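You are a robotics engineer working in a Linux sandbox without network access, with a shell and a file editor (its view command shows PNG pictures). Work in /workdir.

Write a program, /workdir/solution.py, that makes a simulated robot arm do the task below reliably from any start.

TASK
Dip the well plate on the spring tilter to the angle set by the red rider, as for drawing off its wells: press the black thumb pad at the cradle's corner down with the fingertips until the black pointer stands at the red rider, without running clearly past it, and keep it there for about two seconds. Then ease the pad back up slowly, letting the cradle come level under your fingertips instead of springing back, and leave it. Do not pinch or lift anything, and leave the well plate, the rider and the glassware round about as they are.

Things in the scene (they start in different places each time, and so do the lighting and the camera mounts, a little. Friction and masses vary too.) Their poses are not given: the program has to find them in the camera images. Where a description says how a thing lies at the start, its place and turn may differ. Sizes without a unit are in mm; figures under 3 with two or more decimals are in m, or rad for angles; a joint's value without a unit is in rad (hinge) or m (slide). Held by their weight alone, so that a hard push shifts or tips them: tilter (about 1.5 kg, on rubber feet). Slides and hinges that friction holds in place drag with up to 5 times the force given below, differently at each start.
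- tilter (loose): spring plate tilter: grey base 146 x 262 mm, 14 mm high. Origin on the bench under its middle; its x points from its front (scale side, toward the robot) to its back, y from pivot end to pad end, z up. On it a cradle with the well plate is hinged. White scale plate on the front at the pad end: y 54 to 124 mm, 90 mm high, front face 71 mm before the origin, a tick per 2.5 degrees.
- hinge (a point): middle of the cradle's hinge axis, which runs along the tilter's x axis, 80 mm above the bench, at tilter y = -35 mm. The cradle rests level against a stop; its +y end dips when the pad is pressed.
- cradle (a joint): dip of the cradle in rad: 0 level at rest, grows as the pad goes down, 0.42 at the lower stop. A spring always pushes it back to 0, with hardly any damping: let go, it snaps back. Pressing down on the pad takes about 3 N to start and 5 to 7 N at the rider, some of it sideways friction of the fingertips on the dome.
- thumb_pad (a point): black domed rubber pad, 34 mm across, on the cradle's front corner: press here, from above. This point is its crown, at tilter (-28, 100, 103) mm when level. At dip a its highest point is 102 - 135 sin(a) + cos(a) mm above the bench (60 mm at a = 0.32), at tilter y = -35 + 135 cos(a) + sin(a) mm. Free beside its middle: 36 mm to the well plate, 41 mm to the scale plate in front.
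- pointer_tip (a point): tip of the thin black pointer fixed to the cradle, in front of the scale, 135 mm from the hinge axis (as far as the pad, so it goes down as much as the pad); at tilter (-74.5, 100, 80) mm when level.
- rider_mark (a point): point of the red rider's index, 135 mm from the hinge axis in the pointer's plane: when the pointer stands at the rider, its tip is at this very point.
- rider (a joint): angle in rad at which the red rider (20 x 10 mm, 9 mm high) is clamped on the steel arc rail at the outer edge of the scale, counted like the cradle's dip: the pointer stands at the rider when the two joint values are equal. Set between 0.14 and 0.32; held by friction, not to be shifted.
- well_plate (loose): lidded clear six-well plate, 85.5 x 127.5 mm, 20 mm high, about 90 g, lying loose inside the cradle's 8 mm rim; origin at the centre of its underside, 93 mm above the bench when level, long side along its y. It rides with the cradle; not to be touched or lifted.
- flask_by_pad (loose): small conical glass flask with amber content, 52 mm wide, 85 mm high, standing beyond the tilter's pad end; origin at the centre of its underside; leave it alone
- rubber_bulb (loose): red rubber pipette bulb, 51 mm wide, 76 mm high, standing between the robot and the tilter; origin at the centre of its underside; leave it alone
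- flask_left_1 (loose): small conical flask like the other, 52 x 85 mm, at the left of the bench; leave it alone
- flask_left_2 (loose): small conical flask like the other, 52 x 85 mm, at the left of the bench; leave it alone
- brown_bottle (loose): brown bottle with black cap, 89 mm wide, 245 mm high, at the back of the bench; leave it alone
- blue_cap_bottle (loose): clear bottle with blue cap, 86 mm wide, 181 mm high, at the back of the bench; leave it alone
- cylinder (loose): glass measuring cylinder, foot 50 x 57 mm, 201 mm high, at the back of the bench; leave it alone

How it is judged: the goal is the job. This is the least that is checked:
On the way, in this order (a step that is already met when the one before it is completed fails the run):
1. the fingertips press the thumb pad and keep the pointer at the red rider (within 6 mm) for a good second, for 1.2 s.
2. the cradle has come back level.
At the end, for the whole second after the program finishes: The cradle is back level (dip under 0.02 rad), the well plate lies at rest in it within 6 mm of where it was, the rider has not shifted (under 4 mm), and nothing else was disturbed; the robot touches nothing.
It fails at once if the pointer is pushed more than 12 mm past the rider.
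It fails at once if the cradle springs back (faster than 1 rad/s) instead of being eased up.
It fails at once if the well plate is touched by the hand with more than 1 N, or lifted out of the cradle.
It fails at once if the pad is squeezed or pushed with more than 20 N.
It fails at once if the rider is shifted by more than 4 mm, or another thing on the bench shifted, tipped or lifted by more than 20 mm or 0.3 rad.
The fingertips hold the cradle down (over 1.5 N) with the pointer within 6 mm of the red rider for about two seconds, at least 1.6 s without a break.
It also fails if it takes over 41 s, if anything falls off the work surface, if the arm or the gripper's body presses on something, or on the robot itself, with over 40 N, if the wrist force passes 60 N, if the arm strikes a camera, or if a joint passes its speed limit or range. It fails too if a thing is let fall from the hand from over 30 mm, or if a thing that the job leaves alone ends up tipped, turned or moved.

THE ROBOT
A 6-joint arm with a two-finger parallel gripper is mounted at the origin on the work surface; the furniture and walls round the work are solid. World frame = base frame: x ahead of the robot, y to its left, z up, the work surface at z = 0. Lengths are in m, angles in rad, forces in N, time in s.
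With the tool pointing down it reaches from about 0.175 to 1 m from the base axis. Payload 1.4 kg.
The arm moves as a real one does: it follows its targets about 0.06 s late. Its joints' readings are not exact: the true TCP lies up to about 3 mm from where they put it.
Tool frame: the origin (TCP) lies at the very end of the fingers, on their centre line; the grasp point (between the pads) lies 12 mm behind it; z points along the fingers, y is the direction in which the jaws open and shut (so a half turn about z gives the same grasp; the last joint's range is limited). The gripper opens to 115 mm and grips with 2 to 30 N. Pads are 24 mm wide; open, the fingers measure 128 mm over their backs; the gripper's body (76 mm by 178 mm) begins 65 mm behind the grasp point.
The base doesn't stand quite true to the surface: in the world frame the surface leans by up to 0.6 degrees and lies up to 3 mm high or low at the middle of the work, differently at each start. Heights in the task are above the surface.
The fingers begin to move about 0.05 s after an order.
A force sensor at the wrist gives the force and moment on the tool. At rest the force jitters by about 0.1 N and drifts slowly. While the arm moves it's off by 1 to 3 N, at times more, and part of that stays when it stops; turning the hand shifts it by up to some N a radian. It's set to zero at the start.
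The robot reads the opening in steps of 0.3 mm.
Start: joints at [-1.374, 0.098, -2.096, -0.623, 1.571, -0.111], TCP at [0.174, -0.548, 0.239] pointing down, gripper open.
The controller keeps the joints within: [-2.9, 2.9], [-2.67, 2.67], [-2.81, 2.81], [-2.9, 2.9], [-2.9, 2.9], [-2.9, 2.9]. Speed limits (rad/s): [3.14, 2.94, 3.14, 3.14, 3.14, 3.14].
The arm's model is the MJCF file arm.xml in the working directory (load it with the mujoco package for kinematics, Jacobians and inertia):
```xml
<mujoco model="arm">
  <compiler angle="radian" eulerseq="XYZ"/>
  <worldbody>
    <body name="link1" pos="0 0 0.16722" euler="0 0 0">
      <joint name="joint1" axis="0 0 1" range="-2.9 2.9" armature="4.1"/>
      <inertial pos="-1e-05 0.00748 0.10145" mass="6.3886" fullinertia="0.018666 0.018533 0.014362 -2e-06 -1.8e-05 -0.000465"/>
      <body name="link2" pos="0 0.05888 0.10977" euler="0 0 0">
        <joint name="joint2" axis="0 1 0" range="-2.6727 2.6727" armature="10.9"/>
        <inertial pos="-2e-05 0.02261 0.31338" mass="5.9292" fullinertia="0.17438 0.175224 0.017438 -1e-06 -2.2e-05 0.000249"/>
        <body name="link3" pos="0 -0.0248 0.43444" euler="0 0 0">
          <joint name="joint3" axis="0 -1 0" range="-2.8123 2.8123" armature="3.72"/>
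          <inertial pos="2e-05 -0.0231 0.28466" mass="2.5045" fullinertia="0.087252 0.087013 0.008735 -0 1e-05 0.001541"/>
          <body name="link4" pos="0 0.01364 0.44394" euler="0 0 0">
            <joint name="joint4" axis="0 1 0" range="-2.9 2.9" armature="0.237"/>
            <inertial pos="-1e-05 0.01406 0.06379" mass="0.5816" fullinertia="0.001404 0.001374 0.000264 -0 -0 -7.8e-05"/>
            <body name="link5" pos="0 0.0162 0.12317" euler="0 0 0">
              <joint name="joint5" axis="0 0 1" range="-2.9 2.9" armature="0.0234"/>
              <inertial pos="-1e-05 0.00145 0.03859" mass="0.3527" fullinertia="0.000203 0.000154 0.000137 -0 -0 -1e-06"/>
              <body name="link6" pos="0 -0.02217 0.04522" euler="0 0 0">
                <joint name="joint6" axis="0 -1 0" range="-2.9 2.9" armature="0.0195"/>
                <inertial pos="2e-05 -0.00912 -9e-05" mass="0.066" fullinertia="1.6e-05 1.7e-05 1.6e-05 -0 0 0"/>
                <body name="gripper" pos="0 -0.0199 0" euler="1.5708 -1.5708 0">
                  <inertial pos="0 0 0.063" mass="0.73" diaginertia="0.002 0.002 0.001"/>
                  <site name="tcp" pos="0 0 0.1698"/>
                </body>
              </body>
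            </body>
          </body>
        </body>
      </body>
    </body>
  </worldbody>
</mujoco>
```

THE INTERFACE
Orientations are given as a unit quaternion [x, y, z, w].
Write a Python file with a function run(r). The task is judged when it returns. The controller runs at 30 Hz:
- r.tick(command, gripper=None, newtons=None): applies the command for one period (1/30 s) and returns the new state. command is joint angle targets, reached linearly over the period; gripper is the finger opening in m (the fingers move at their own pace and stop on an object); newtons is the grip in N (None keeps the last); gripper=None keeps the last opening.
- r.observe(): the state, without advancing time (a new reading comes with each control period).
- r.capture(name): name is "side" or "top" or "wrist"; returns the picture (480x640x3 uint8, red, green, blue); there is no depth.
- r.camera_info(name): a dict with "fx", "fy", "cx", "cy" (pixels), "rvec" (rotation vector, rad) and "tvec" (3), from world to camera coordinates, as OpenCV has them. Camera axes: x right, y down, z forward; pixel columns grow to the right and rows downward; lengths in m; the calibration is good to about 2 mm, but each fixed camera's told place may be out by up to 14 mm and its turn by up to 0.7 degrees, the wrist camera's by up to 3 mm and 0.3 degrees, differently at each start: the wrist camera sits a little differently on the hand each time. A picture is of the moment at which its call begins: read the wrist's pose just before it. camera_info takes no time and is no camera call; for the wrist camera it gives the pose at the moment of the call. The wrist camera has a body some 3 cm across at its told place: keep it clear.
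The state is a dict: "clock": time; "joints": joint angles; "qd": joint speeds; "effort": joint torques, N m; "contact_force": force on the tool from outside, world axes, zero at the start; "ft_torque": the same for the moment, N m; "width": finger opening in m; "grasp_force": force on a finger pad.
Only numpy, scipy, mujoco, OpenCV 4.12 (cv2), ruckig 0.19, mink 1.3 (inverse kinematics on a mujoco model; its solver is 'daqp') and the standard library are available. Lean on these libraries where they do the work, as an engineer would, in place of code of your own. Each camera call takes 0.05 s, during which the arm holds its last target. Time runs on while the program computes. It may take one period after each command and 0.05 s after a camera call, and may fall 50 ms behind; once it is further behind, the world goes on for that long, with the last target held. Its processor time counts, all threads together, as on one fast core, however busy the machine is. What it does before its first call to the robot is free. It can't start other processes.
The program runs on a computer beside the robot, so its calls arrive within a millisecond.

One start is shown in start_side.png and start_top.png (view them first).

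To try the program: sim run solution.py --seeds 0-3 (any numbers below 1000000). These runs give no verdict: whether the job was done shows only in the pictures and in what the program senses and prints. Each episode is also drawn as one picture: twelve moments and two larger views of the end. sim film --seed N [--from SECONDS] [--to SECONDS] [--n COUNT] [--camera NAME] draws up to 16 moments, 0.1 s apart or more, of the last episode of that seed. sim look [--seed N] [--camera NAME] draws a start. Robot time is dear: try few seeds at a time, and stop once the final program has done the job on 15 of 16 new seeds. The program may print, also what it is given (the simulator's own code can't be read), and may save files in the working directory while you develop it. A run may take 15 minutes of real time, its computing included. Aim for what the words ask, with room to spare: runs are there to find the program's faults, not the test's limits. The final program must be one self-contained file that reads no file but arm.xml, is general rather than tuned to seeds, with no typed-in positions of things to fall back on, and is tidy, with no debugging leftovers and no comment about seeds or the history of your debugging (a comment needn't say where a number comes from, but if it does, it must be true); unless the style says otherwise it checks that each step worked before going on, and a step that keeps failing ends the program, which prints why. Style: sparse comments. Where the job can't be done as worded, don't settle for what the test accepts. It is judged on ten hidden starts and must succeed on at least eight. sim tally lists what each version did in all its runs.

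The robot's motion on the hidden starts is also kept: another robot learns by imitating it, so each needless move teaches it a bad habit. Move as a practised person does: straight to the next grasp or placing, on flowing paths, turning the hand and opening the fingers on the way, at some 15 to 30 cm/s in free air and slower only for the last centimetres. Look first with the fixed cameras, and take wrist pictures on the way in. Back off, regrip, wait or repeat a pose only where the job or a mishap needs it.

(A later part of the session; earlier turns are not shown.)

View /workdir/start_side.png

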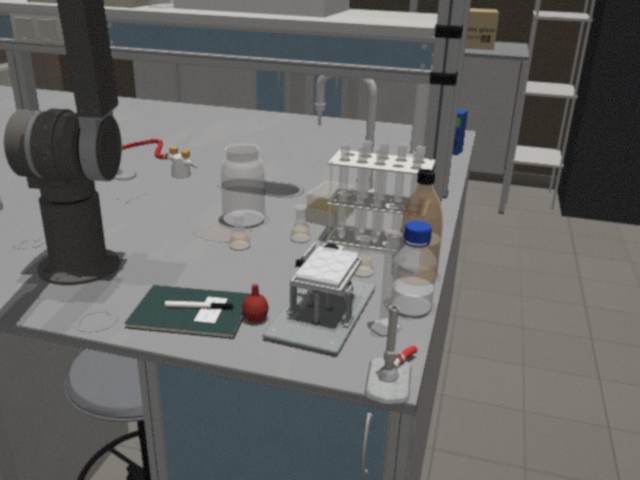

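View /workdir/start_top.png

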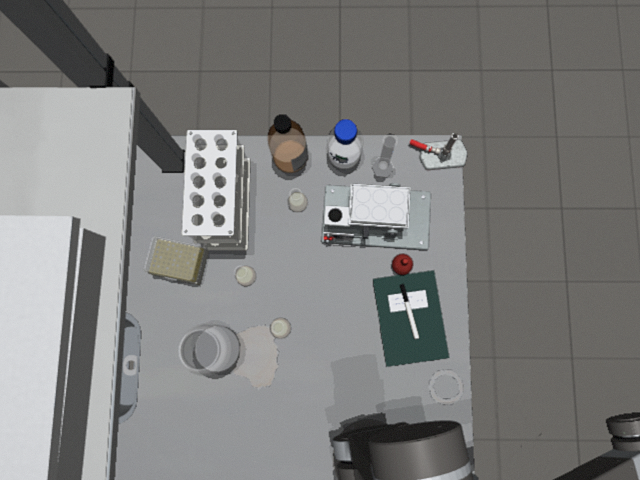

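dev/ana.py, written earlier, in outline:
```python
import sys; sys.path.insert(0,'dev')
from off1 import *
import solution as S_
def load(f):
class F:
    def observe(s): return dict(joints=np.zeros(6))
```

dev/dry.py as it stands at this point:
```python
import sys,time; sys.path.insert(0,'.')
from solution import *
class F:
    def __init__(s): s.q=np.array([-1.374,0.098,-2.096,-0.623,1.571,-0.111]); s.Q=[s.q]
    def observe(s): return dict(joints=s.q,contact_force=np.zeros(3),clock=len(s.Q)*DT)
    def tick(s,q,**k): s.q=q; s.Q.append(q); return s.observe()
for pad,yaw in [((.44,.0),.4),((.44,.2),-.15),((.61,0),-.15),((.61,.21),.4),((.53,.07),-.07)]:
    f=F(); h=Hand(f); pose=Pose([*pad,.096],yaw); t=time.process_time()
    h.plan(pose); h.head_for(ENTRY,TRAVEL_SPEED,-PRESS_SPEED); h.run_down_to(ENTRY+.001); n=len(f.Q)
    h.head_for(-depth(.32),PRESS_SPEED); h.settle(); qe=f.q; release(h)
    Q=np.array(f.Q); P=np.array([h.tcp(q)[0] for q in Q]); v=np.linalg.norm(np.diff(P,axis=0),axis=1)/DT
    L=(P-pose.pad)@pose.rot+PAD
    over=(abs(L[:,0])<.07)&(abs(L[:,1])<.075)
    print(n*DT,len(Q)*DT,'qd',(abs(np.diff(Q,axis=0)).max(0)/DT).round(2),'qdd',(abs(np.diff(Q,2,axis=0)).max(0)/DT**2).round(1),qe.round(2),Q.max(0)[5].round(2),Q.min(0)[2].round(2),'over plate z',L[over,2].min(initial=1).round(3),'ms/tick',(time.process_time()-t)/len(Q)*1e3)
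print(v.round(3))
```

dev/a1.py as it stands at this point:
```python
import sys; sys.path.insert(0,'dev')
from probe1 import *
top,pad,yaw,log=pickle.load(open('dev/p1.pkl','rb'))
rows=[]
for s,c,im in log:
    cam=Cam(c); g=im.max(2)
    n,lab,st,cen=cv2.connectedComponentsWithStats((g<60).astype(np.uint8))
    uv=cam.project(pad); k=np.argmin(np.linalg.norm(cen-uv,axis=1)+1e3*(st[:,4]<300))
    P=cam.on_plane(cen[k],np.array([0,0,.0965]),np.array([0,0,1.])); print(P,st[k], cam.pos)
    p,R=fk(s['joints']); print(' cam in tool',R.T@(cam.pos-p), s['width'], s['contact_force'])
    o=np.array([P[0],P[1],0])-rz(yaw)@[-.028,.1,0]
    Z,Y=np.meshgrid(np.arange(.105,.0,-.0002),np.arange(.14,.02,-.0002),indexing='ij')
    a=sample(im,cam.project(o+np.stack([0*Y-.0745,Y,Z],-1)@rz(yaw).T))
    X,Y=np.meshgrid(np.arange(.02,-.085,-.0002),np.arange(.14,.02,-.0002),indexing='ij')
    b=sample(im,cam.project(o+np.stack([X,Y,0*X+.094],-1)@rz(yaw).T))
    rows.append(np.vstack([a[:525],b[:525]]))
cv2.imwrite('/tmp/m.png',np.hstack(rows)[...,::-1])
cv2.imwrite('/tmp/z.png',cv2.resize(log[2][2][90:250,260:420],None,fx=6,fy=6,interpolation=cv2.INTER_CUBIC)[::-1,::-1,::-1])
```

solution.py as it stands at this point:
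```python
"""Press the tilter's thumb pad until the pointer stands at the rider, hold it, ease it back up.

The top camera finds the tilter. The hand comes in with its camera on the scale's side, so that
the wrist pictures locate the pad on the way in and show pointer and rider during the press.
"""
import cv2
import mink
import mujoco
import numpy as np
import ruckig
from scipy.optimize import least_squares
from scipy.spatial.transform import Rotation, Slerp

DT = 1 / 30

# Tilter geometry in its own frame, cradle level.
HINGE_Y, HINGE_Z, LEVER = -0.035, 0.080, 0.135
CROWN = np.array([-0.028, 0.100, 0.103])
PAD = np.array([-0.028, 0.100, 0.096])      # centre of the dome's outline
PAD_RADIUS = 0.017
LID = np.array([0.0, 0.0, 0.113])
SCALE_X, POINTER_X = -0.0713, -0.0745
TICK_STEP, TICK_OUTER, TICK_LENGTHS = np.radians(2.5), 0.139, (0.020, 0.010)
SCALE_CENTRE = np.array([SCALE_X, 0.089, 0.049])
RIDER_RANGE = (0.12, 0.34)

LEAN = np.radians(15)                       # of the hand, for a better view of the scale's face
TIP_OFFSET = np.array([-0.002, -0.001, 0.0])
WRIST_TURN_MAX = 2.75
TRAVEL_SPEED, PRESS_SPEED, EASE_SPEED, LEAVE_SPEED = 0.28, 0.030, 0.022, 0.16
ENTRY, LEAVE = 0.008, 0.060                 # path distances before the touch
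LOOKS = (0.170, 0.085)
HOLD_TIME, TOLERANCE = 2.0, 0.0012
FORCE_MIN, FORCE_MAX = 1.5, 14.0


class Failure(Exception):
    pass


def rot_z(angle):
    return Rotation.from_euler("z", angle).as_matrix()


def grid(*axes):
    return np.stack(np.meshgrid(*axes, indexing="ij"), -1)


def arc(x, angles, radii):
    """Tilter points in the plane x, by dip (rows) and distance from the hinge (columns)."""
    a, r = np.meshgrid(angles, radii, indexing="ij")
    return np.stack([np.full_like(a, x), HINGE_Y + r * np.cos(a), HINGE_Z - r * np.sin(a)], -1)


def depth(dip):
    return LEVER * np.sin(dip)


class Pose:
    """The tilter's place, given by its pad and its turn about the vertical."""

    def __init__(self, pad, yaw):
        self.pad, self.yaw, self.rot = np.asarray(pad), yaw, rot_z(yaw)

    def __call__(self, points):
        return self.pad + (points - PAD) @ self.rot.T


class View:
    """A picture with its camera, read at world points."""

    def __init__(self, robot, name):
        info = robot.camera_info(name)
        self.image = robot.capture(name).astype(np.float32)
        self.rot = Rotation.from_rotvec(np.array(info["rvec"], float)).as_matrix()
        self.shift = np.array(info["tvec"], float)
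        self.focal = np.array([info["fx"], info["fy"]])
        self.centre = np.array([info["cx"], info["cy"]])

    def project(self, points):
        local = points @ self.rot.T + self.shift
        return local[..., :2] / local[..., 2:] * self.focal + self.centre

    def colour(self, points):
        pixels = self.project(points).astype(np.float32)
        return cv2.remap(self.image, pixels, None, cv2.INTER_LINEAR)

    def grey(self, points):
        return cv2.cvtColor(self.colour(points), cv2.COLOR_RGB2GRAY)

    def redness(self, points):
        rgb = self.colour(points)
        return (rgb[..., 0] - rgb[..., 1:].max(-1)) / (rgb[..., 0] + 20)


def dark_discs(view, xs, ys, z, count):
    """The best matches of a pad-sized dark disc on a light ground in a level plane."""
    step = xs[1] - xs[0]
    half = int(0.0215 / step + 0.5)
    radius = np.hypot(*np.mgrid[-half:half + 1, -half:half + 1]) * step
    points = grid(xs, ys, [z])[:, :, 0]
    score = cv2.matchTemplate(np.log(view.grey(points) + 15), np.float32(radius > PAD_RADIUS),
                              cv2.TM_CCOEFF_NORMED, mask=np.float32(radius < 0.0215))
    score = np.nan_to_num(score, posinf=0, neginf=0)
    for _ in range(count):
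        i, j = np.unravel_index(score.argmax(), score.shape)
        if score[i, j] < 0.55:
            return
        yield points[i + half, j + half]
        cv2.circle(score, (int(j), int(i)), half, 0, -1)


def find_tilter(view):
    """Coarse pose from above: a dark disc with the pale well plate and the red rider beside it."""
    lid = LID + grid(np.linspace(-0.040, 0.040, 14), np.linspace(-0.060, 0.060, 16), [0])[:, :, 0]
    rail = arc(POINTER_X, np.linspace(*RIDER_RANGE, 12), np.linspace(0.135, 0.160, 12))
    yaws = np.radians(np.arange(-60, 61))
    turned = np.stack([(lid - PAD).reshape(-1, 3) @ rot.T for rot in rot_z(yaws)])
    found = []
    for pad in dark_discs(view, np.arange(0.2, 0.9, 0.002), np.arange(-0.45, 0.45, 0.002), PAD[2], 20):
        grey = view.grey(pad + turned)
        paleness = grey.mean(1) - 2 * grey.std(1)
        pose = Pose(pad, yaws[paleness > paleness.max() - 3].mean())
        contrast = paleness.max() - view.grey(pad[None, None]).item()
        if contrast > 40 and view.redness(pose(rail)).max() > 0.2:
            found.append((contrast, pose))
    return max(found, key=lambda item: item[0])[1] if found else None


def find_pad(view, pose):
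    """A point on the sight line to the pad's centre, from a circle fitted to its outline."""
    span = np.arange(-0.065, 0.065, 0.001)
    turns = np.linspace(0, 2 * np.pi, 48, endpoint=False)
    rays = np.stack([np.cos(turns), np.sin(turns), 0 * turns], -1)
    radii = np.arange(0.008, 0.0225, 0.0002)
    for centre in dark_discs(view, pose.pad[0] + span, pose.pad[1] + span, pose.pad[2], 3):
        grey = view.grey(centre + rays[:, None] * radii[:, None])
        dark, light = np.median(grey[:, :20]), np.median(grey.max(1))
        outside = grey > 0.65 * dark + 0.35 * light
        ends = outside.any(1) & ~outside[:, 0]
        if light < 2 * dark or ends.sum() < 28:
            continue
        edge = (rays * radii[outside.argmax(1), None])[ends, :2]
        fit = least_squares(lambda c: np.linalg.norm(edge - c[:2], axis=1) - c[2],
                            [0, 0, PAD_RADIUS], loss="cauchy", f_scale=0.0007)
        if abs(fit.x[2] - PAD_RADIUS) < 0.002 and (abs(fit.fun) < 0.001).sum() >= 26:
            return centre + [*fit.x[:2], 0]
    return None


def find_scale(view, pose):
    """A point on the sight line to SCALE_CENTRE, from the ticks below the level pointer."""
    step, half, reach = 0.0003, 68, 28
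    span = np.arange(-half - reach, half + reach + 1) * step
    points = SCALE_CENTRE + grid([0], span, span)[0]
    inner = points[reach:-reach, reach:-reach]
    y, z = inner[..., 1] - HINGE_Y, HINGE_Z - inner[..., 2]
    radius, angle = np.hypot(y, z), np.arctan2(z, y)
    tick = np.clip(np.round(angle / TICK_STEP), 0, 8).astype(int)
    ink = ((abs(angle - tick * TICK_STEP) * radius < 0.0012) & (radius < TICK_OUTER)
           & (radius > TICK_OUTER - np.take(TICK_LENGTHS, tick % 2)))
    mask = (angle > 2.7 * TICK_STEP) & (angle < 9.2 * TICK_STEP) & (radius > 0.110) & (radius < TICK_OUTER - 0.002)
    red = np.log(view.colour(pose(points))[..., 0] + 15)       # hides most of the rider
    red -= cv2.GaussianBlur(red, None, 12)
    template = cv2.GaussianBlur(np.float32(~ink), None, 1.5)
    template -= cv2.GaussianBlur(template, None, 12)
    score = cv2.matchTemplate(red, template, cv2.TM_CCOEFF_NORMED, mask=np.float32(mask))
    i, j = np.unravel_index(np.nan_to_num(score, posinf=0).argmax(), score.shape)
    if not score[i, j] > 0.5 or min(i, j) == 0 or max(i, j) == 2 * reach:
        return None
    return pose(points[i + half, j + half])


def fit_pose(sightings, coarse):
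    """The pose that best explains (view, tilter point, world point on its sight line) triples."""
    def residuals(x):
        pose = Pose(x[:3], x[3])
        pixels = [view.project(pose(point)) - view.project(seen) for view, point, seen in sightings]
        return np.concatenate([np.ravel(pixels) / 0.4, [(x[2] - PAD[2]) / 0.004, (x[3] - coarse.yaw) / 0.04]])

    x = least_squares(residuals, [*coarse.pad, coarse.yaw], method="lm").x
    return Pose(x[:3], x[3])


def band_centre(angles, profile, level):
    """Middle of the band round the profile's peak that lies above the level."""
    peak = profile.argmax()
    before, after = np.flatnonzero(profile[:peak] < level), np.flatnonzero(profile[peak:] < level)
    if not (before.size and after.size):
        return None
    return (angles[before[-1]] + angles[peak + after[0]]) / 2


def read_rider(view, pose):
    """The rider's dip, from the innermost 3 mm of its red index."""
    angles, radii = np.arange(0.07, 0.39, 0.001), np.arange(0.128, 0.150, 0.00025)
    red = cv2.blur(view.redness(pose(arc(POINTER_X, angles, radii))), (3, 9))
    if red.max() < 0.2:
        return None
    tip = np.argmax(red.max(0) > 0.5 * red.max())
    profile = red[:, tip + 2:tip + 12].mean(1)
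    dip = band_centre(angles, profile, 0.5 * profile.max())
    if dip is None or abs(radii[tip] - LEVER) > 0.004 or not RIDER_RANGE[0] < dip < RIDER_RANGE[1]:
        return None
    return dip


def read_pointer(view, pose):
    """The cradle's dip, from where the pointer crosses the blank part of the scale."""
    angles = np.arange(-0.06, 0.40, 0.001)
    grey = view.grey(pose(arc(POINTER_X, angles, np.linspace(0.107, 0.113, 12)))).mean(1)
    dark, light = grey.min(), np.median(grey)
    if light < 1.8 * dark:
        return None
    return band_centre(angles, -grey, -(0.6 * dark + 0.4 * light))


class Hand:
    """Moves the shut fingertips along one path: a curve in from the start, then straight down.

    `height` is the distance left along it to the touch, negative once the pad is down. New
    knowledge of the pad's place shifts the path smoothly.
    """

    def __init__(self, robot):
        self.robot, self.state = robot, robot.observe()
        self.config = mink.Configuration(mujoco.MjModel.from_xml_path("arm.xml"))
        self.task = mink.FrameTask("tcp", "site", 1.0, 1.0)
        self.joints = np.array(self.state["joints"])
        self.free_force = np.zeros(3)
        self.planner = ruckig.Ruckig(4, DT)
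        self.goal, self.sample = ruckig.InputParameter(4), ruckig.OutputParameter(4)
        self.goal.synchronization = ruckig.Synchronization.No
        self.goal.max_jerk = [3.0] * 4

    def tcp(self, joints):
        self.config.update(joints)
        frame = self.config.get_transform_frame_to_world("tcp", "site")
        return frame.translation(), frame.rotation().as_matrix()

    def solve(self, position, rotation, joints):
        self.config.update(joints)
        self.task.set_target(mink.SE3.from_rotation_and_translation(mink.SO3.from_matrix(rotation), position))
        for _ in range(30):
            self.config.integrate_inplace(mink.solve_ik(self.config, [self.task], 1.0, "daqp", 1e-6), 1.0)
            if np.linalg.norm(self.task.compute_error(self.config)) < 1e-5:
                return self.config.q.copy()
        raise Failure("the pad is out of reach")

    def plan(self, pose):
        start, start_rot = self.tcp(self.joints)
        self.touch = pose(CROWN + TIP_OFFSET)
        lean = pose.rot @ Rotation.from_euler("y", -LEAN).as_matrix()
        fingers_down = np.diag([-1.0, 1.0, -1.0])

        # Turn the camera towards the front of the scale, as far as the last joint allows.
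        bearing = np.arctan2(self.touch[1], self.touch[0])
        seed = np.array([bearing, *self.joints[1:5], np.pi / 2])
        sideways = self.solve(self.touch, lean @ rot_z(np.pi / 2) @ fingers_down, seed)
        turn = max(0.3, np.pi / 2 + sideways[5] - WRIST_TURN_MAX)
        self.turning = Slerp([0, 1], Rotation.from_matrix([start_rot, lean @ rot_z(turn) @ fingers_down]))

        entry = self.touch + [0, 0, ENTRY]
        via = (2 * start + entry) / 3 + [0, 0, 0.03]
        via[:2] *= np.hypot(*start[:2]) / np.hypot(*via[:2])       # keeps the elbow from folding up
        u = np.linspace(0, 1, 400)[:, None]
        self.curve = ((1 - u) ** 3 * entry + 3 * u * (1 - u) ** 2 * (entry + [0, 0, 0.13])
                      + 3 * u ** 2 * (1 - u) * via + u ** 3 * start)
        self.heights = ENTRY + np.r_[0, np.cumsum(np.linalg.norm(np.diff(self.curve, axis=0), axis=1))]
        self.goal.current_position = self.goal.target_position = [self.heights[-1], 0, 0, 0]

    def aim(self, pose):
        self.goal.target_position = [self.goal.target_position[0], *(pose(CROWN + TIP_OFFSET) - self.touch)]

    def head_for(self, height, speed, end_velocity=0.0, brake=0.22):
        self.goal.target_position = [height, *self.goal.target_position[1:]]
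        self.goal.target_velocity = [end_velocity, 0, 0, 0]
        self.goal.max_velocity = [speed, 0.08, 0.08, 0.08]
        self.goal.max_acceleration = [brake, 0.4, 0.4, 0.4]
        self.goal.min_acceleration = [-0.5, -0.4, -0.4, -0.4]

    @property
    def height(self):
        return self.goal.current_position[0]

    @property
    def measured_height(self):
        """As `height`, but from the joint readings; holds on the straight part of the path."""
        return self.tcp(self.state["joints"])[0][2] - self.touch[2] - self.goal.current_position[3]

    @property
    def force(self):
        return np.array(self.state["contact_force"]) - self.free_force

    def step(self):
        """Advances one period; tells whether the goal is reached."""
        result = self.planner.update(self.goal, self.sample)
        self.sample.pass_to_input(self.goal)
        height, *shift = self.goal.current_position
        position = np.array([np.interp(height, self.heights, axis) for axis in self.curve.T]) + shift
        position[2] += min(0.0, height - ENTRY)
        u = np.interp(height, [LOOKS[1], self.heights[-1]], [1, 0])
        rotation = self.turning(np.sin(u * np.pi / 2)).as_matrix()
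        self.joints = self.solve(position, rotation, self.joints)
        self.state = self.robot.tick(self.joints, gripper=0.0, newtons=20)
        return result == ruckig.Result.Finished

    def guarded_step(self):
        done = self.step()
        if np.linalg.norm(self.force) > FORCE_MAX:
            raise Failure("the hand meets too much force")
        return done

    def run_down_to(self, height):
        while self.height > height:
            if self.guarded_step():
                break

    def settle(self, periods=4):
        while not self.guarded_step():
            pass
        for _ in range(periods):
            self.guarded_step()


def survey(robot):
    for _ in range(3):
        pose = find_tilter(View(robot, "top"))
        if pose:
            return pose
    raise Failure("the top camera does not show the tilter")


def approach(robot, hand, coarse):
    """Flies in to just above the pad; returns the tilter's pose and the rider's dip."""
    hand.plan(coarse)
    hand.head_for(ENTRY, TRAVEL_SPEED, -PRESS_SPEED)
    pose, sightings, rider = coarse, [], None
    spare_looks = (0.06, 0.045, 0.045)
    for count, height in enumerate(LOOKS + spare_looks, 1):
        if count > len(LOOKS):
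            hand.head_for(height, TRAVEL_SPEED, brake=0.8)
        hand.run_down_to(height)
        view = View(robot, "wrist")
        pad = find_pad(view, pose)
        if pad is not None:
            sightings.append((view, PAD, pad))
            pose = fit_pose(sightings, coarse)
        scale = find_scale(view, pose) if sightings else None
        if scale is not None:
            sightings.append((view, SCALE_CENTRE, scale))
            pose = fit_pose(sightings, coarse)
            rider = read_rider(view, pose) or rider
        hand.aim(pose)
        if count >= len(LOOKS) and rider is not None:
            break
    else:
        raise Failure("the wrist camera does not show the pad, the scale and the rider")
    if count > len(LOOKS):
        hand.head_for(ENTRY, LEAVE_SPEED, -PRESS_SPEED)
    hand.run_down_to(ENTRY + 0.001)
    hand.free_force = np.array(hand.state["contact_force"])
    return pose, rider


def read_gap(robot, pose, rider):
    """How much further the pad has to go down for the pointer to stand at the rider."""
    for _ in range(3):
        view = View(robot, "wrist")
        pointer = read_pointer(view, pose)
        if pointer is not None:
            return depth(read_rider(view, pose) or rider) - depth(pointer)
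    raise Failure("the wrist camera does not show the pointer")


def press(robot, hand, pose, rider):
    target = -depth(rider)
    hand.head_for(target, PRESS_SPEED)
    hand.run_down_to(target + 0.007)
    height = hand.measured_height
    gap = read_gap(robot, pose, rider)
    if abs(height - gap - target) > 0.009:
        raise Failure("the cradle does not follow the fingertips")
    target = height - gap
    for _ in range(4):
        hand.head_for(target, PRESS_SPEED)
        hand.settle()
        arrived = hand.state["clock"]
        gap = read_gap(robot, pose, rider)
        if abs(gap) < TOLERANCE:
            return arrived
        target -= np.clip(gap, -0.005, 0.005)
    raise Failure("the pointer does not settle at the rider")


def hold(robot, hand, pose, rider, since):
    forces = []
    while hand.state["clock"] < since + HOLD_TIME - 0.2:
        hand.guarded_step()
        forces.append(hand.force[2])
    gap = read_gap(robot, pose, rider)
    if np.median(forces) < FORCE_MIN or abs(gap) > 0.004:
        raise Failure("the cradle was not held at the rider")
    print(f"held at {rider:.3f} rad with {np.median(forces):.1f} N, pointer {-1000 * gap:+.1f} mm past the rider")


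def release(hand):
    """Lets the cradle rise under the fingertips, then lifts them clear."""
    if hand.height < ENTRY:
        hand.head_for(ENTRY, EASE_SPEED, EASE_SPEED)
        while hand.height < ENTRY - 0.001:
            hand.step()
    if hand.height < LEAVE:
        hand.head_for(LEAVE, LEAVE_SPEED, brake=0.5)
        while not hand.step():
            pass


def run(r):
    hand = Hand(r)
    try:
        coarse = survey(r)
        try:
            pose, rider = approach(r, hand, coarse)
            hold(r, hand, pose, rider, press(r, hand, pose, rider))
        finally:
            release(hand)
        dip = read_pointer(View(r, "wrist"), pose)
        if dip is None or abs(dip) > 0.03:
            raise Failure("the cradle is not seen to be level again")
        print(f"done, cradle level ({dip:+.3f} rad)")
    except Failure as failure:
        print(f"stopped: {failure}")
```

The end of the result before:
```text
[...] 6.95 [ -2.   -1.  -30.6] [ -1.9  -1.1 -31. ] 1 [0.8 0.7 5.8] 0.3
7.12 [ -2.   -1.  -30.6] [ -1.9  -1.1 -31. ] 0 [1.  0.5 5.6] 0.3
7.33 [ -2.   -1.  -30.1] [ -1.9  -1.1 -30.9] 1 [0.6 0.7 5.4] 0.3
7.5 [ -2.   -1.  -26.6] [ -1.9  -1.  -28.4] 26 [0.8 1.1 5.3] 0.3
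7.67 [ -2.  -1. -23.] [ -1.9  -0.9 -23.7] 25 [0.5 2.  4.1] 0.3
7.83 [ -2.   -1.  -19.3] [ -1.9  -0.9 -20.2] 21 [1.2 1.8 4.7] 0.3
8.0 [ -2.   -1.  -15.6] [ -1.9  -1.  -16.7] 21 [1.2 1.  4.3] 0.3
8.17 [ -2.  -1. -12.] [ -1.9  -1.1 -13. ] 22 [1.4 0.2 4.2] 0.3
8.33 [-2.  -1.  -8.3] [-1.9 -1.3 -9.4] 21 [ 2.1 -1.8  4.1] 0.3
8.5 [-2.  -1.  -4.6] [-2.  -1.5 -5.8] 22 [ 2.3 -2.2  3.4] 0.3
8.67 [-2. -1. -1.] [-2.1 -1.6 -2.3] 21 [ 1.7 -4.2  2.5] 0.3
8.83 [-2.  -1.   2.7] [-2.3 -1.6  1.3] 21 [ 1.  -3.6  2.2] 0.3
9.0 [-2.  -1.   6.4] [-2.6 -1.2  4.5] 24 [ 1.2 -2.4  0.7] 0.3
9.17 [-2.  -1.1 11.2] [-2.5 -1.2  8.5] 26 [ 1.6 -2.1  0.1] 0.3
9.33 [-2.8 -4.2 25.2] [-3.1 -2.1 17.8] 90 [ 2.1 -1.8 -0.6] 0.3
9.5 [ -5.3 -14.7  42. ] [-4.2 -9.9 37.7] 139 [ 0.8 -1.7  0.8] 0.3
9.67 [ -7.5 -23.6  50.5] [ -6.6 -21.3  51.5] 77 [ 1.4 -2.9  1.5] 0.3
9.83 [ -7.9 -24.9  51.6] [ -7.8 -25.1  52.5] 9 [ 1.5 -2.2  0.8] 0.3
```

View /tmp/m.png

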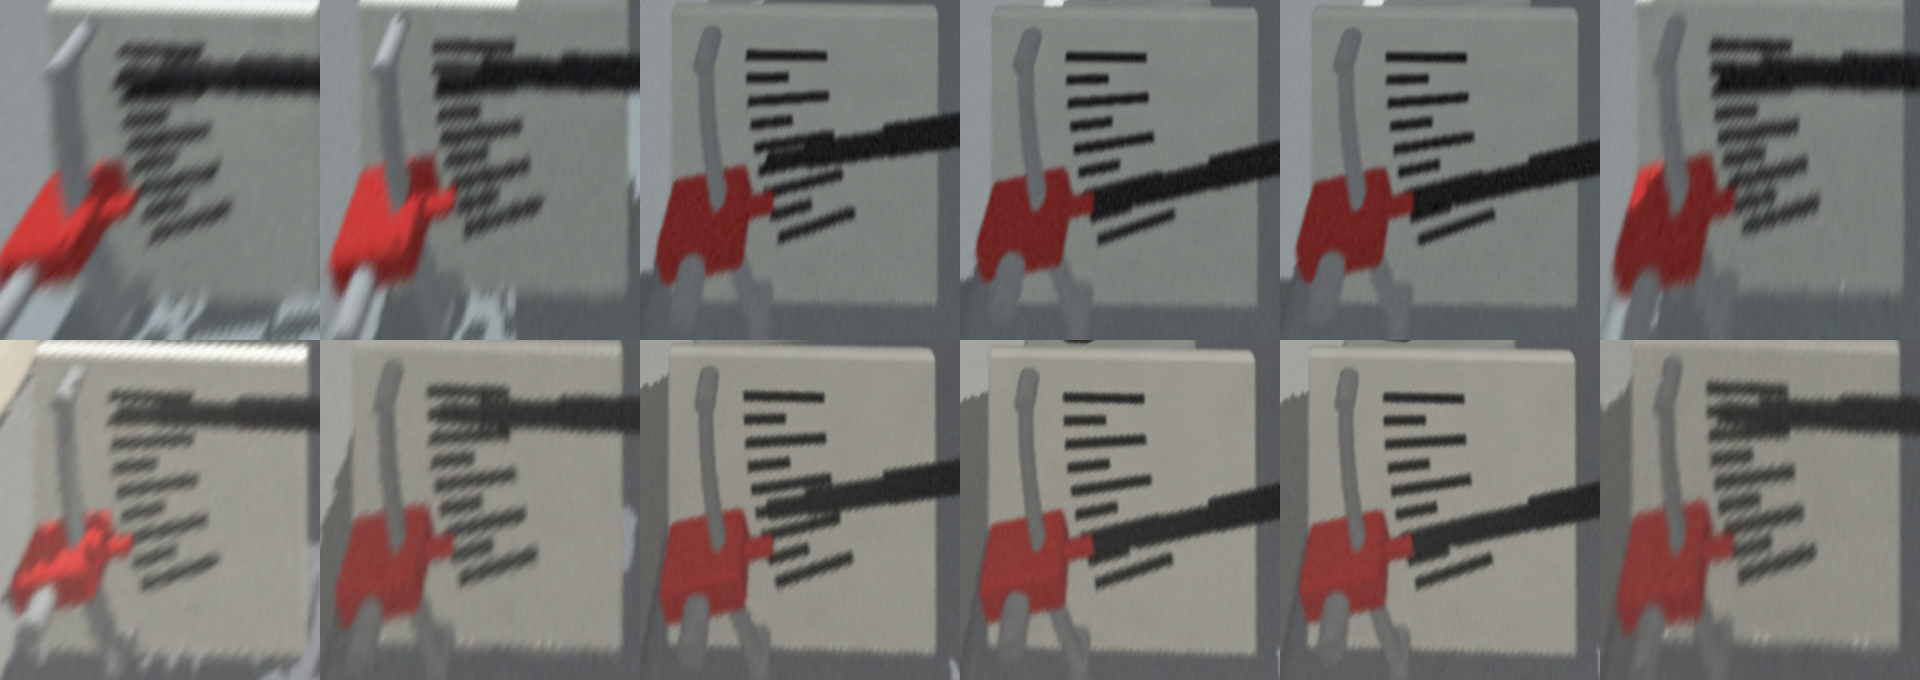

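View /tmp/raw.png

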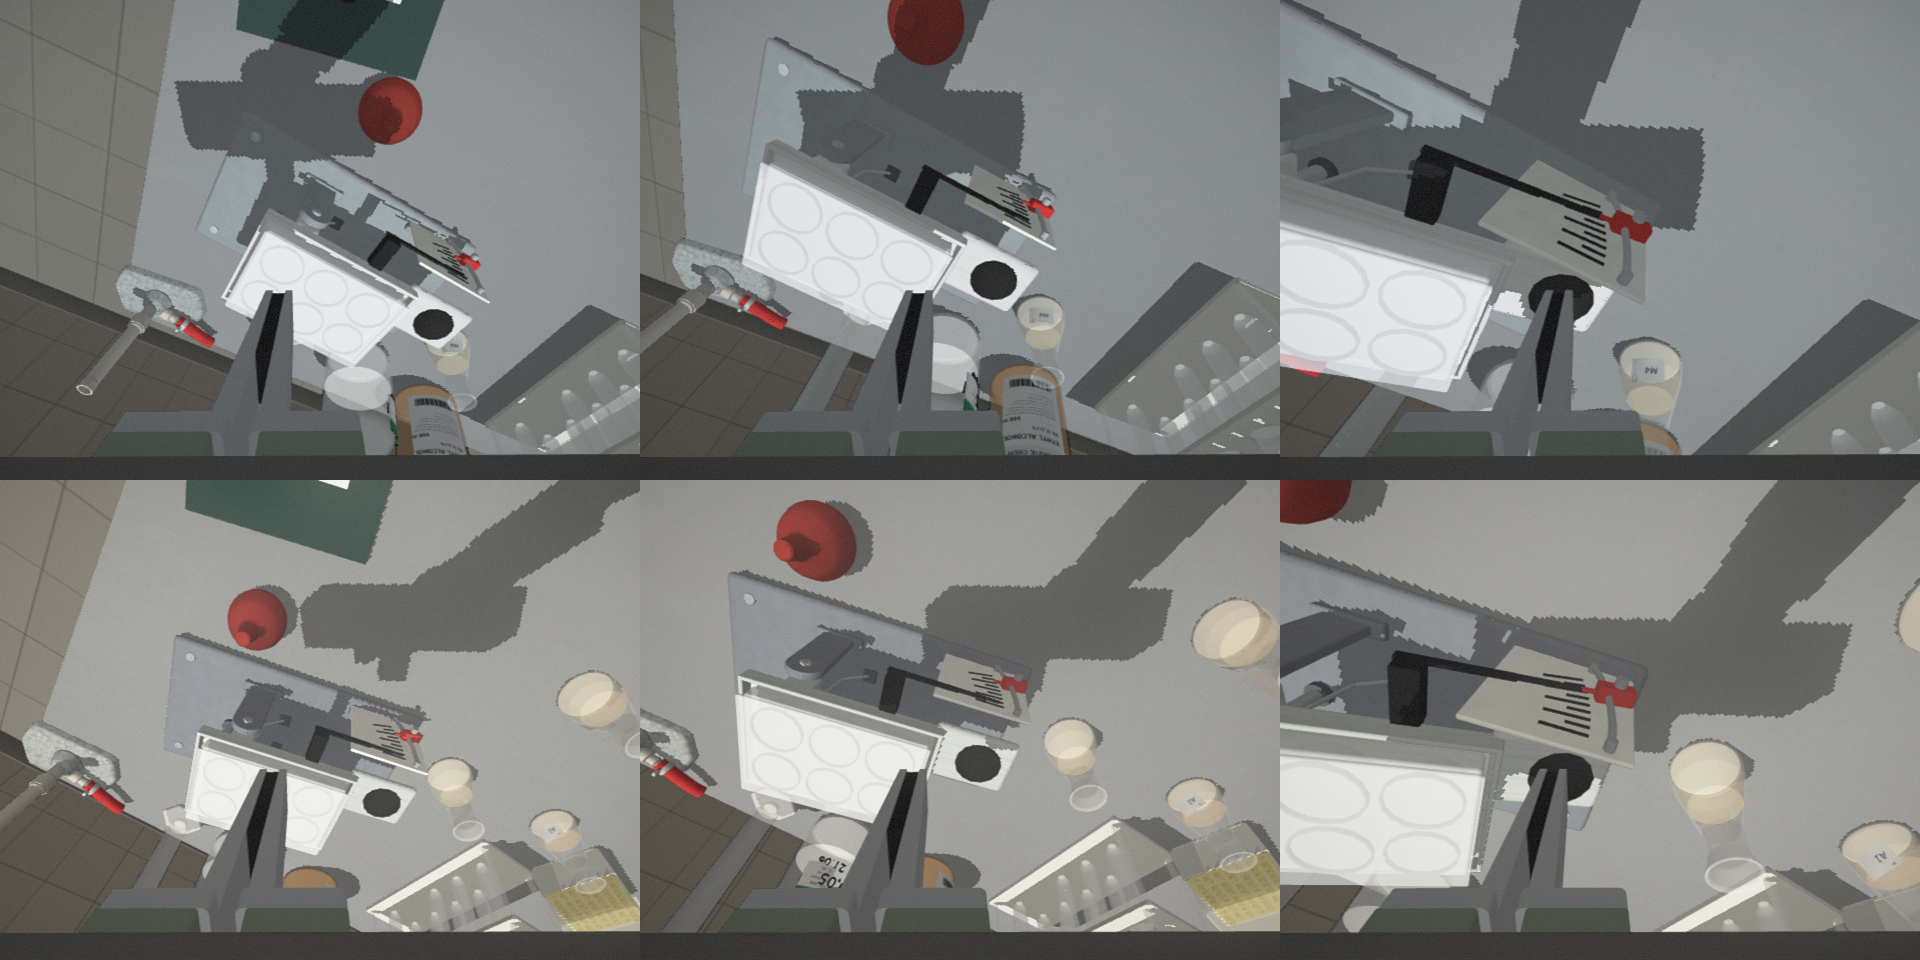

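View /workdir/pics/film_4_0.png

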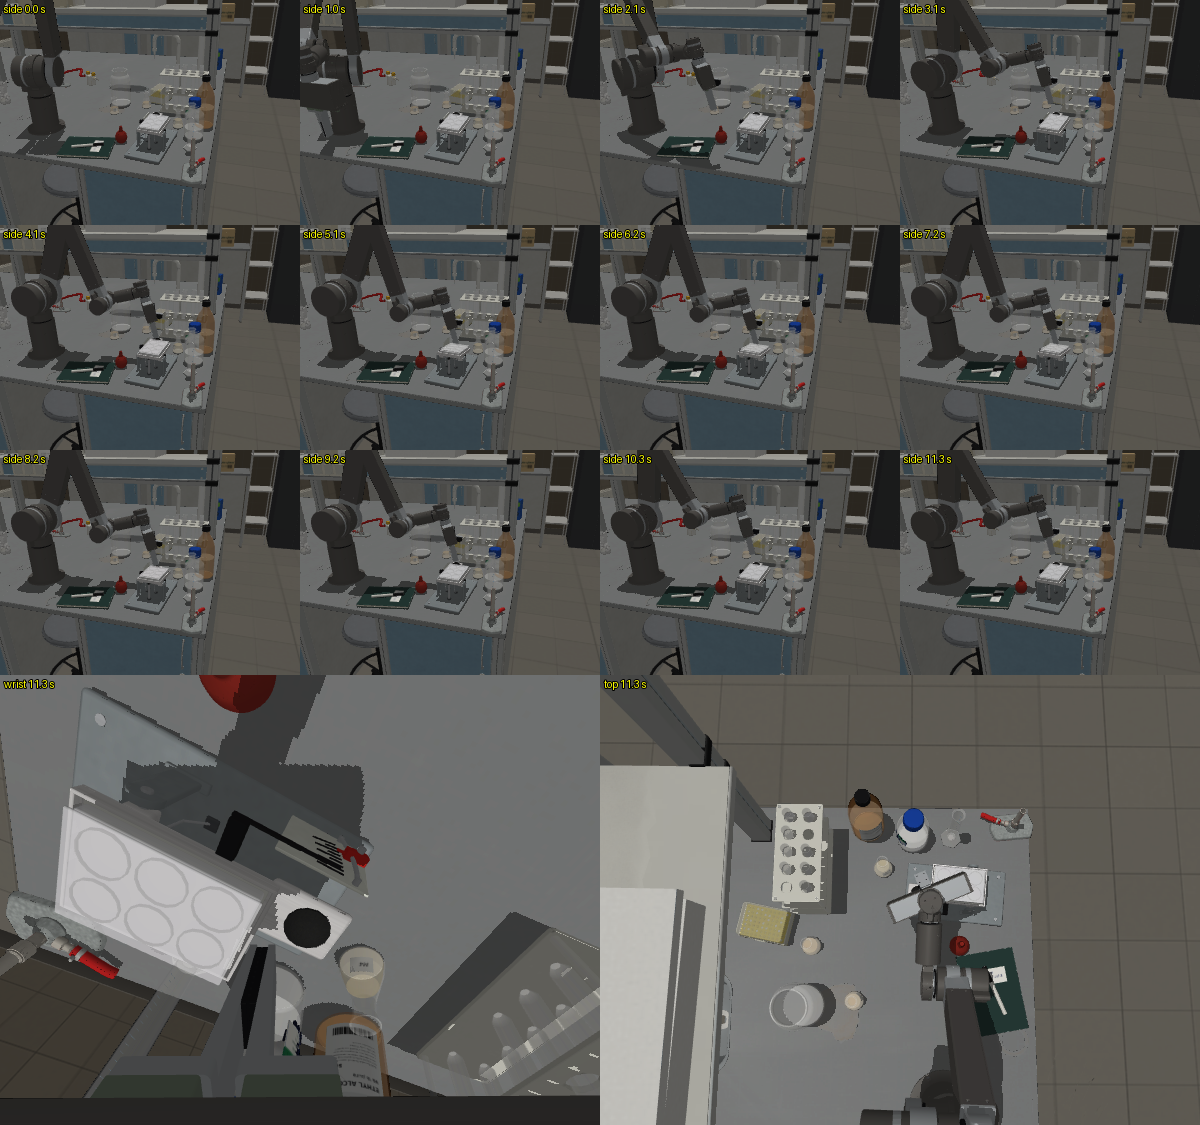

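```bash
cd /workdir; cat > dev/cal.py <<'E'
import sys; sys.path.insert(0,'dev')
from ana import *
def top_slope(v,pose):
    ys=np.linspace(.119,.137,1)
    zs=np.arange(.074,.086,.0001); out=[]
    for y in (.087,.101):
        g=v.grey(pose(grid([S_.SCALE_X],np.linspace(y-.002,y+.002,8),zs)[0])).mean(0)
        out.append(band_centre(zs,-g,-(g.min()+np.median(g))/2))
    return out
files=sys.argv[1:]
L=[load(f) for f in files]
for sx,to in [(-.0713,.139),(-.0717,.139),(-.0717,.1385),(-.0717,.1395),(-.072,.139),(-.072,.1395)]:
    S_.SCALE_X=sx; S_.SCALE_CENTRE[0]=sx; S_.TICK_OUTER=to
    print(sx,to)
    for ticks,pics in L:
        pose,W=replay(pics,False); Vs=[V(c,im) for n,c,im,st in W]
        f=lambda xs:[None if x is None else round(float(x),3) for x in xs]
        print('  ',pose.pad.round(4),round(pose.yaw,3),f([read_rider(v,pose) for v in Vs]),f([read_pointer(v,pose) for v in Vs]),np.round(np.array(top_slope(Vs[3],pose),float)*1e3,1))
E
python dev/cal.py dev/logs/*.pkl
python - <<'E'
import sys; sys.path.insert(0,'dev')
from ana import *
ticks,pics=load('dev/logs/1799226209.589.pkl'); pose,W=replay(pics,False)
for q,st in ticks:
    p=(H.tcp(st['joints'])[0]-pose(CROWN))@pose.rot*1e3
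    if -3<p[2]<7: print(round(st['clock'],2),p.round(1),st['contact_force'].round(1))
im=pics[-2][2]; c=pics[-2][1]; v=V(c,im)
wc=V(*W[-1][1:3]); pc=-wc.rot.T@wc.shift; uv=v.project(pc); print(uv)
z=cv2.resize(im[60:300,140:440],None,fx=4,fy=4,interpolation=cv2.INTER_CUBIC); cv2.circle(z,(int((uv[0]-140)*4),int((uv[1]-60)*4)),int(.015/1.25*630*4),(0,255,0),1)
cv2.imwrite('/tmp/z.png',np.clip(z[...,::-1]*1.5,0,255))
E
```

View /tmp/z.png

```text
-0.0713 0.139
   [0.4632 0.0845 0.0954] 0.349 [0.226, 0.228, 0.231, 0.231, 0.231, 0.228] [-0.013, -0.013, 0.167, 0.234, 0.231, -0.012] [80.8 81.1]
   [0.5273 0.0707 0.0971] -0.079 [0.216, 0.216, 0.225, 0.226, 0.225, 0.219] [-0.005, -0.014, 0.151, 0.23, 0.228, -0.015] [80.9 81.1]
-0.0717 0.139
   [0.4639 0.0852 0.0944] 0.353 [0.229, 0.235, 0.236, 0.236, 0.236, 0.237] [-0.008, -0.004, 0.175, 0.243, 0.239, -0.001] [81.  81.4]
   [0.5278 0.071  0.0967] -0.076 [0.22, 0.221, 0.229, 0.229, 0.229, 0.225] [0.002, -0.006, 0.157, 0.235, 0.234, -0.008] [81.2 81.5]
-0.0717 0.1385
   [0.4639 0.0852 0.0945] 0.339 [0.23, 0.236, 0.237, 0.237, 0.238, 0.238] [-0.012, -0.01, 0.17, 0.238, 0.234, -0.009] [81.2 81.3]
   [0.528  0.0711 0.0964] -0.089 [0.222, 0.223, 0.23, 0.23, 0.23, 0.227] [-0.004, -0.013, 0.152, 0.231, 0.23, -0.014] [81.5 81.5]
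-0.0717 0.1395
   [0.4636 0.0849 0.0949] 0.367 [0.227, 0.232, 0.234, 0.233, 0.234, 0.233] [-0.003, 0.001, 0.179, 0.247, 0.243, 0.003] [80.8 81.4]
   [0.5276 0.0708 0.097 ] -0.066 [0.219, 0.219, 0.227, 0.228, 0.228, 0.223] [0.006, -0.002, 0.16, 0.238, 0.237, -0.003] [81.  81.5]
-0.072 0.139
   [0.464  0.0852 0.0944] 0.356 [0.23, 0.237, 0.238, 0.238, 0.238, 0.239] [-0.005, -0.0, 0.179, 0.246, 0.242, 0.003] [81.2 81.6]
   [0.5281 0.0712 0.0963] -0.076 [0.223, 0.226, 0.231, 0.232, 0.231, 0.23] [0.006, -0.003, 0.159, 0.238, 0.236, -0.004] [81.6 81.9]
-0.072 0.1395
   [0.4642 0.0854 0.0941] 0.366 [0.23, 0.237, 0.238, 0.238, 0.238, 0.24] [-0.001, 0.006, 0.184, 0.251, 0.247, 0.009] [81.  81.7]
   [0.528  0.0711 0.0965] -0.063 [0.222, 0.223, 0.23, 0.231, 0.23, 0.227] [0.011, 0.004, 0.164, 0.243, 0.241, 0.003] [81.3 81.9]
3.85 [-2.2 -1.1  6.7] [-1.5  0.5 -0.8]
3.88 [-2.  -1.2  6.2] [-1.6  0.  -0.4]
3.92 [-1.9 -1.3  5.5] [-2.2  0.5 -0.5]
3.95 [-1.8 -1.3  4.7] [-2.2 -0.2 -1. ]
3.98 [-1.7 -1.3  3.8] [-1.9  0.5 -0.3]
4.02 [-1.7 -1.3  2.7] [-2.   0.2 -0.6]
4.05 [-1.7 -1.3  1.6] [-2.2  0.7  2.3]
4.08 [-1.6 -1.2  0.6] [-3.3  1.   2.7]
4.12 [-1.6 -1.1 -0.5] [-3.1  1.4  3.2]
4.15 [-1.6 -1.  -1.6] [-2.8  1.6  3. ]
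4.18 [-1.7 -0.8 -2.8] [-3.2  2.   3. ]
8.63 [-1.9 -1.7 -2.8] [-0.8 -1.2  2.4]
8.67 [-1.9 -1.7 -2.1] [-1.  -1.4  2. ]
8.7 [-2.  -1.7 -1.4] [-0.7 -1.7  1.7]
8.73 [-2.  -1.7 -0.7] [-0.3 -1.8  1.6]
8.77 [-2.1 -1.6 -0. ] [-0.4 -1.9  2. ]
8.8 [-2.1 -1.6  0.7] [-0.8 -1.8  1.6]
8.83 [-2.2 -1.5  1.3] [-0.8 -1.9  2. ]
8.87 [-2.3 -1.2  1.9] [-2.1  0.  -0.1]
8.9 [-2.6 -1.1  2.3] [-1.8 -0.1 -0.5]
8.93 [-2.8 -1.   2.9] [-2.2  0.1 -0.9]
8.97 [-2.8 -1.   3.6] [-1.8 -0.3 -0.4]
9.0 [-2.8 -1.   4.4] [-1.7 -0.2 -0.5]
9.03 [-2.7 -1.   5.1] [-1.4 -0.5 -0.7]
9.07 [-2.7 -1.   5.9] [-1.6  0.1 -0.5]
9.1 [-2.7 -1.   6.7] [-1.7 -0.3 -0.5]
[233.12041531 150.80800279]
[ WARN:0@0.527] global loadsave.cpp:1063 imwrite_ Unsupported depth image for selected encoder is fallbacked to CV_8U.
```

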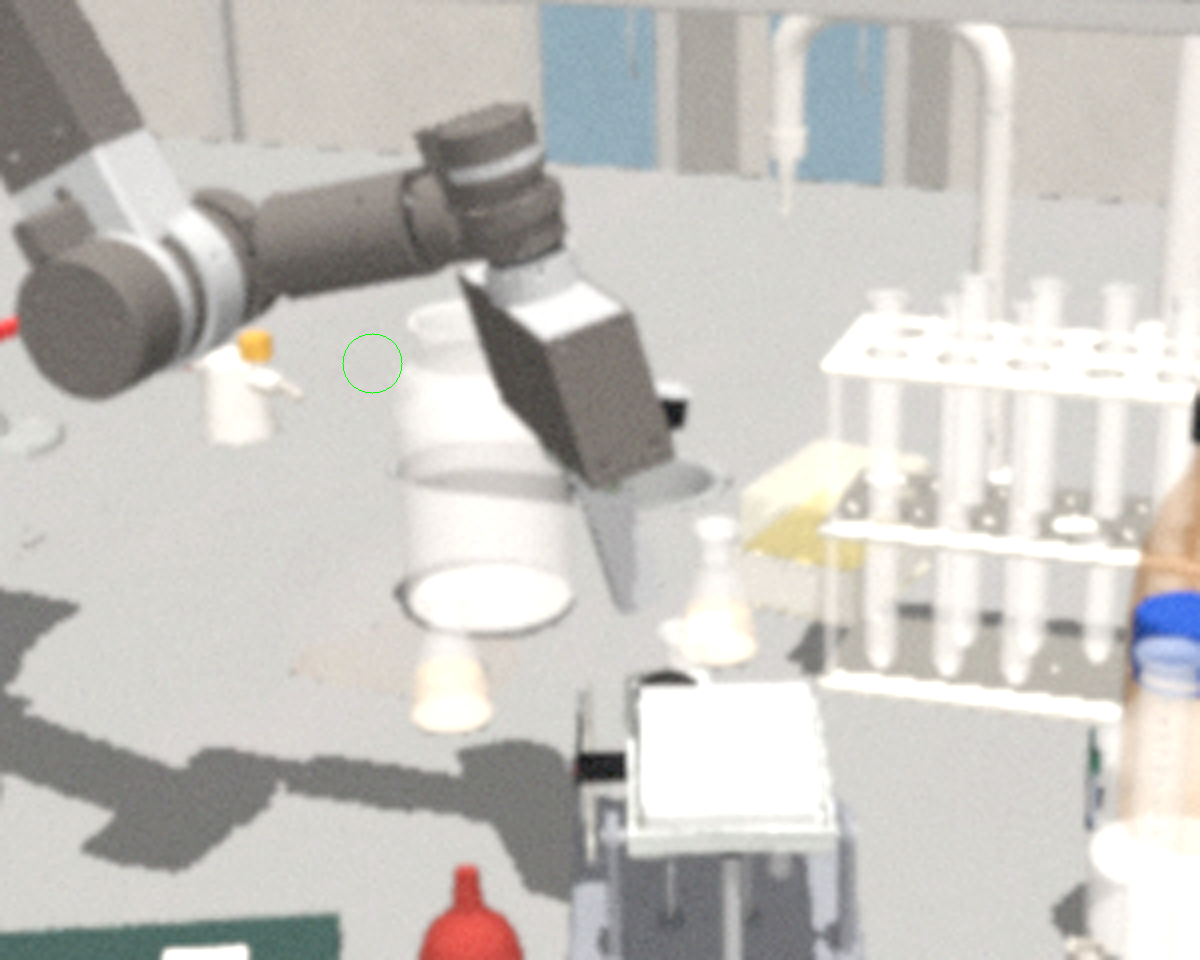

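```bash
cd /workdir; python - <<'E'
s=open('solution.py').read()
def rep(a,b):
    global s
    assert s.count(a)==1,a
    s=s.replace(a,b)
rep("SCALE_X, POINTER_X = -0.0713, -0.0745","SCALE_X, POINTER_X = -0.0716, -0.0745")
rep("np.radians(2.5), 0.139,","np.radians(2.5), 0.1388,")
rep("PAD_RADIUS = 0.017\n","PAD_RADIUS, DOME_RADIUS = 0.017, 0.022\n")
rep("TIP_OFFSET = np.array([-0.002, -0.001, 0.0])","TIP_OFFSET = np.array([-0.002, -0.001, 0.0015])")
rep("WRIST_TURN_MAX = 2.75\n","WRIST_TURN_MAX, VIA_RADIUS = 2.75, 0.48\n")
rep("LOOKS = (0.170, 0.085)\n","LOOKS, HOVER = (0.170, 0.085), 0.045\n")
rep("via[:2] *= np.hypot(*start[:2]) / np.hypot(*via[:2])       # keeps the elbow from folding up",
    "via[:2] *= max(1.0, VIA_RADIUS / np.hypot(*via[:2]))       # keeps the elbow from folding up")
rep('''class Pose:''','''def roll(dip):
    """How far towards the pad end a fingertip travels if the dome rolls under it without slip."""
    return LEVER * (np.cos(dip) - 1) + DOME_RADIUS * dip


class Pose:''')
rep("        position[2] += min(0.0, height - ENTRY)\n","""        position[2] += min(0.0, height - ENTRY)
        position += self.along * roll(np.arcsin(max(0.0, -height) / LEVER))
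""")
rep("        self.touch = pose(CROWN + TIP_OFFSET)\n","        self.touch, self.along = pose(CROWN + TIP_OFFSET), pose.rot[:, 1]\n")
rep("    step, half, reach = 0.0003, 68, 28\n","""    sight = (view.position - pose(SCALE_CENTRE)) @ pose.rot
    if -sight[0] < 0.2 * sight[2]:                              # too nearly edge-on
        return None
    step, half, reach = 0.0003, 68, 28
""")
rep("""        self.shift = np.array(info["tvec"], float)
""","""        self.position = -np.array(info["tvec"], float) @ self.rot
""")
rep("local = points @ self.rot.T + self.shift","local = (points - self.position) @ self.rot.T")
a=s.index("def approach("); b=s.index("def read_gap(")
s=s[:a]+'''def approach(robot, hand, coarse):
    """Flies in to just above the pad; returns the tilter's pose and the rider's dip."""
    pose, sightings, rider = coarse, [], None

    def look():
        nonlocal pose, rider
        view = View(robot, "wrist")
        pad = find_pad(view, pose)
        if pad is not None:
            sightings.append((view, PAD, pad))
            pose = fit_pose(sightings, coarse)
        scale = find_scale(view, pose) if sightings else None
        if scale is not None:
            sightings.append((view, SCALE_CENTRE, scale))
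            pose = fit_pose(sightings, coarse)
            rider = read_rider(view, pose) or rider
        hand.aim(pose)

    hand.head_for(ENTRY, TRAVEL_SPEED, -PRESS_SPEED)
    for height in LOOKS:
        hand.run_down_to(height)
        look()
    if rider is None:
        hand.head_for(HOVER, TRAVEL_SPEED, brake=0.8)
        for _ in range(3):
            hand.settle(0)
            look()
            if rider is not None:
                break
        else:
            raise Failure("the wrist camera does not show the pad, the scale and the rider")
        hand.settle(0)
        hand.head_for(ENTRY, TRAVEL_SPEED, -PRESS_SPEED)
    hand.run_down_to(ENTRY + 0.001)
    hand.free_force = np.array(hand.state["contact_force"])
    return pose, rider


'''+s[b:]
rep("""    if hand.height < LEAVE:
        hand.head_for(LEAVE, LEAVE_SPEED, brake=0.5)
        while not hand.step():
            pass
""","""    hand.head_for(max(LEAVE, hand.height), LEAVE_SPEED, brake=0.5)
    while not hand.step():
        pass
""")
rep("        coarse = survey(r)\n","        coarse = survey(r)\n        hand.plan(coarse)\n")
rep("light < 1.8 * dark","light < 1.5 * dark")
rep("light < 2 * dark","light < 1.6 * dark")
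open('solution.py','w').write(s)
E
python dev/dry.py | head -5; mkdir -p dev/old; mv dev/logs/* dev/old; cat solution.py dev/wrap.py > dev/logged.py; sim run dev/logged.py --seeds 20,23,25,11,18,28
```

```text
3.2333333333333334 8.366666666666667 qd [0.72 0.54 0.37 0.63 0.21 1.17] qdd [0.9 2.2 0.7 2.3 0.4 2.1] [-0.22  0.42 -2.63 -1.69  1.72  2.23] 2.24 -2.64 over plate z 0.168 ms/tick 0.2531776215139445
3.9 9.0 qd [0.88 0.59 0.43 0.44 0.23 1.21] qdd [1.  1.8 0.8 1.6 0.4 1.7] [ 0.35  0.46 -2.51 -1.63  1.45  2.75] 2.75 -2.71 over plate z 0.154 ms/tick 0.2555291481481481
3.5666666666666664 8.666666666666666 qd [0.64 0.43 0.32 0.42 0.19 1.42] qdd [0.7 1.3 0.6 1.1 0.4 2.5] [-0.1   0.58 -2.22 -1.49  1.56  2.75] 2.75 -2.45 over plate z 0.162 ms/tick 0.25082236538461583
4.166666666666667 9.3 qd [0.64 0.47 0.32 0.41 0.15 1.08] qdd [0.7 1.3 0.6 1.  0.3 1.8] [ 0.21  0.61 -2.13 -1.43  1.62  2.66] 2.67 -2.48 over plate z 0.163 ms/tick 0.2561131290322581
3.6 8.733333333333333 qd [0.72 0.46 0.37 0.44 0.19 1.32] qdd [0.8 1.6 0.7 1.4 0.4 2.3] [ 0.02  0.51 -2.4  -1.61  1.55  2.75] 2.75 -2.56 over plate z 0.159 ms/tick 0.2547164770992367
seed 20: ran (10.55 s)
  peaks (forces smoothed over 0.04 s; joint_speed as a share of its limit): {'wrist_N': 4.95, 'joint_speed': 0.39}
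  printed:
    held at 0.143 rad with 4.1 N, pointer -0.5 mm past the rider
    done, cradle level (-0.004 rad)
    dev/logs/1799226355.692.pkl
seed 23: ran (11.62 s)
  peaks (forces smoothed over 0.04 s; joint_speed as a share of its limit): {'wrist_N': 6.08, 'joint_speed': 0.45}
  printed:
    held at 0.260 rad with 5.8 N, pointer +0.3 mm past the rider
    done, cradle level (+0.002 rad)
    dev/logs/1799226357.192.pkl
seed 25: ran (10.02 s)
  peaks (forces smoothed over 0.04 s; joint_speed as a share of its limit): {'wrist_N': 4.55, 'joint_speed': 0.38}
  printed:
    held at 0.146 rad with 4.3 N, pointer -0.2 mm past the rider
    done, cradle level (-0.005 rad)
    dev/logs/1799226357.955.pkl
seed 11: ran (11.6 s)
  peaks (forces smoothed over 0.04 s; joint_speed as a share of its limit): {'wrist_N': 5.33, 'joint_speed': 0.39}
  printed:
    held at 0.178 rad with 4.8 N, pointer -0.1 mm past the rider
    done, cradle level (-0.003 rad)
    dev/logs/1799226364.333.pkl
seed 18: ran (11.08 s)
  peaks (forces smoothed over 0.04 s; joint_speed as a share of its limit): {'wrist_N': 5.66, 'joint_speed': 0.44}
  printed:
    held at 0.221 rad with 4.9 N, pointer +0.5 mm past the rider
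    done, cradle level (+0.008 rad)
    dev/logs/1799226370.657.pkl
seed 28: ran (11.45 s)
  peaks (forces smoothed over 0.04 s; joint_speed as a share of its limit): {'wrist_N': 5.89, 'joint_speed': 0.37}
  printed:
    held at 0.223 rad with 5.8 N, pointer +0.3 mm past the rider
    done, cradle level (-0.010 rad)
    dev/logs/1799226370.981.pkl
seed 11 drawn, picture: /workdir/pics/film_10_11.png
seed 18 drawn, picture: /workdir/pics/film_10_18.png
seed 20 drawn, picture: /workdir/pics/film_10_20.png
seed 23 drawn, picture: /workdir/pics/film_10_23.png
seed 25 drawn, picture: /workdir/pics/film_10_25.png
seed 28 drawn, picture: /workdir/pics/film_10_28.png
6 run
```

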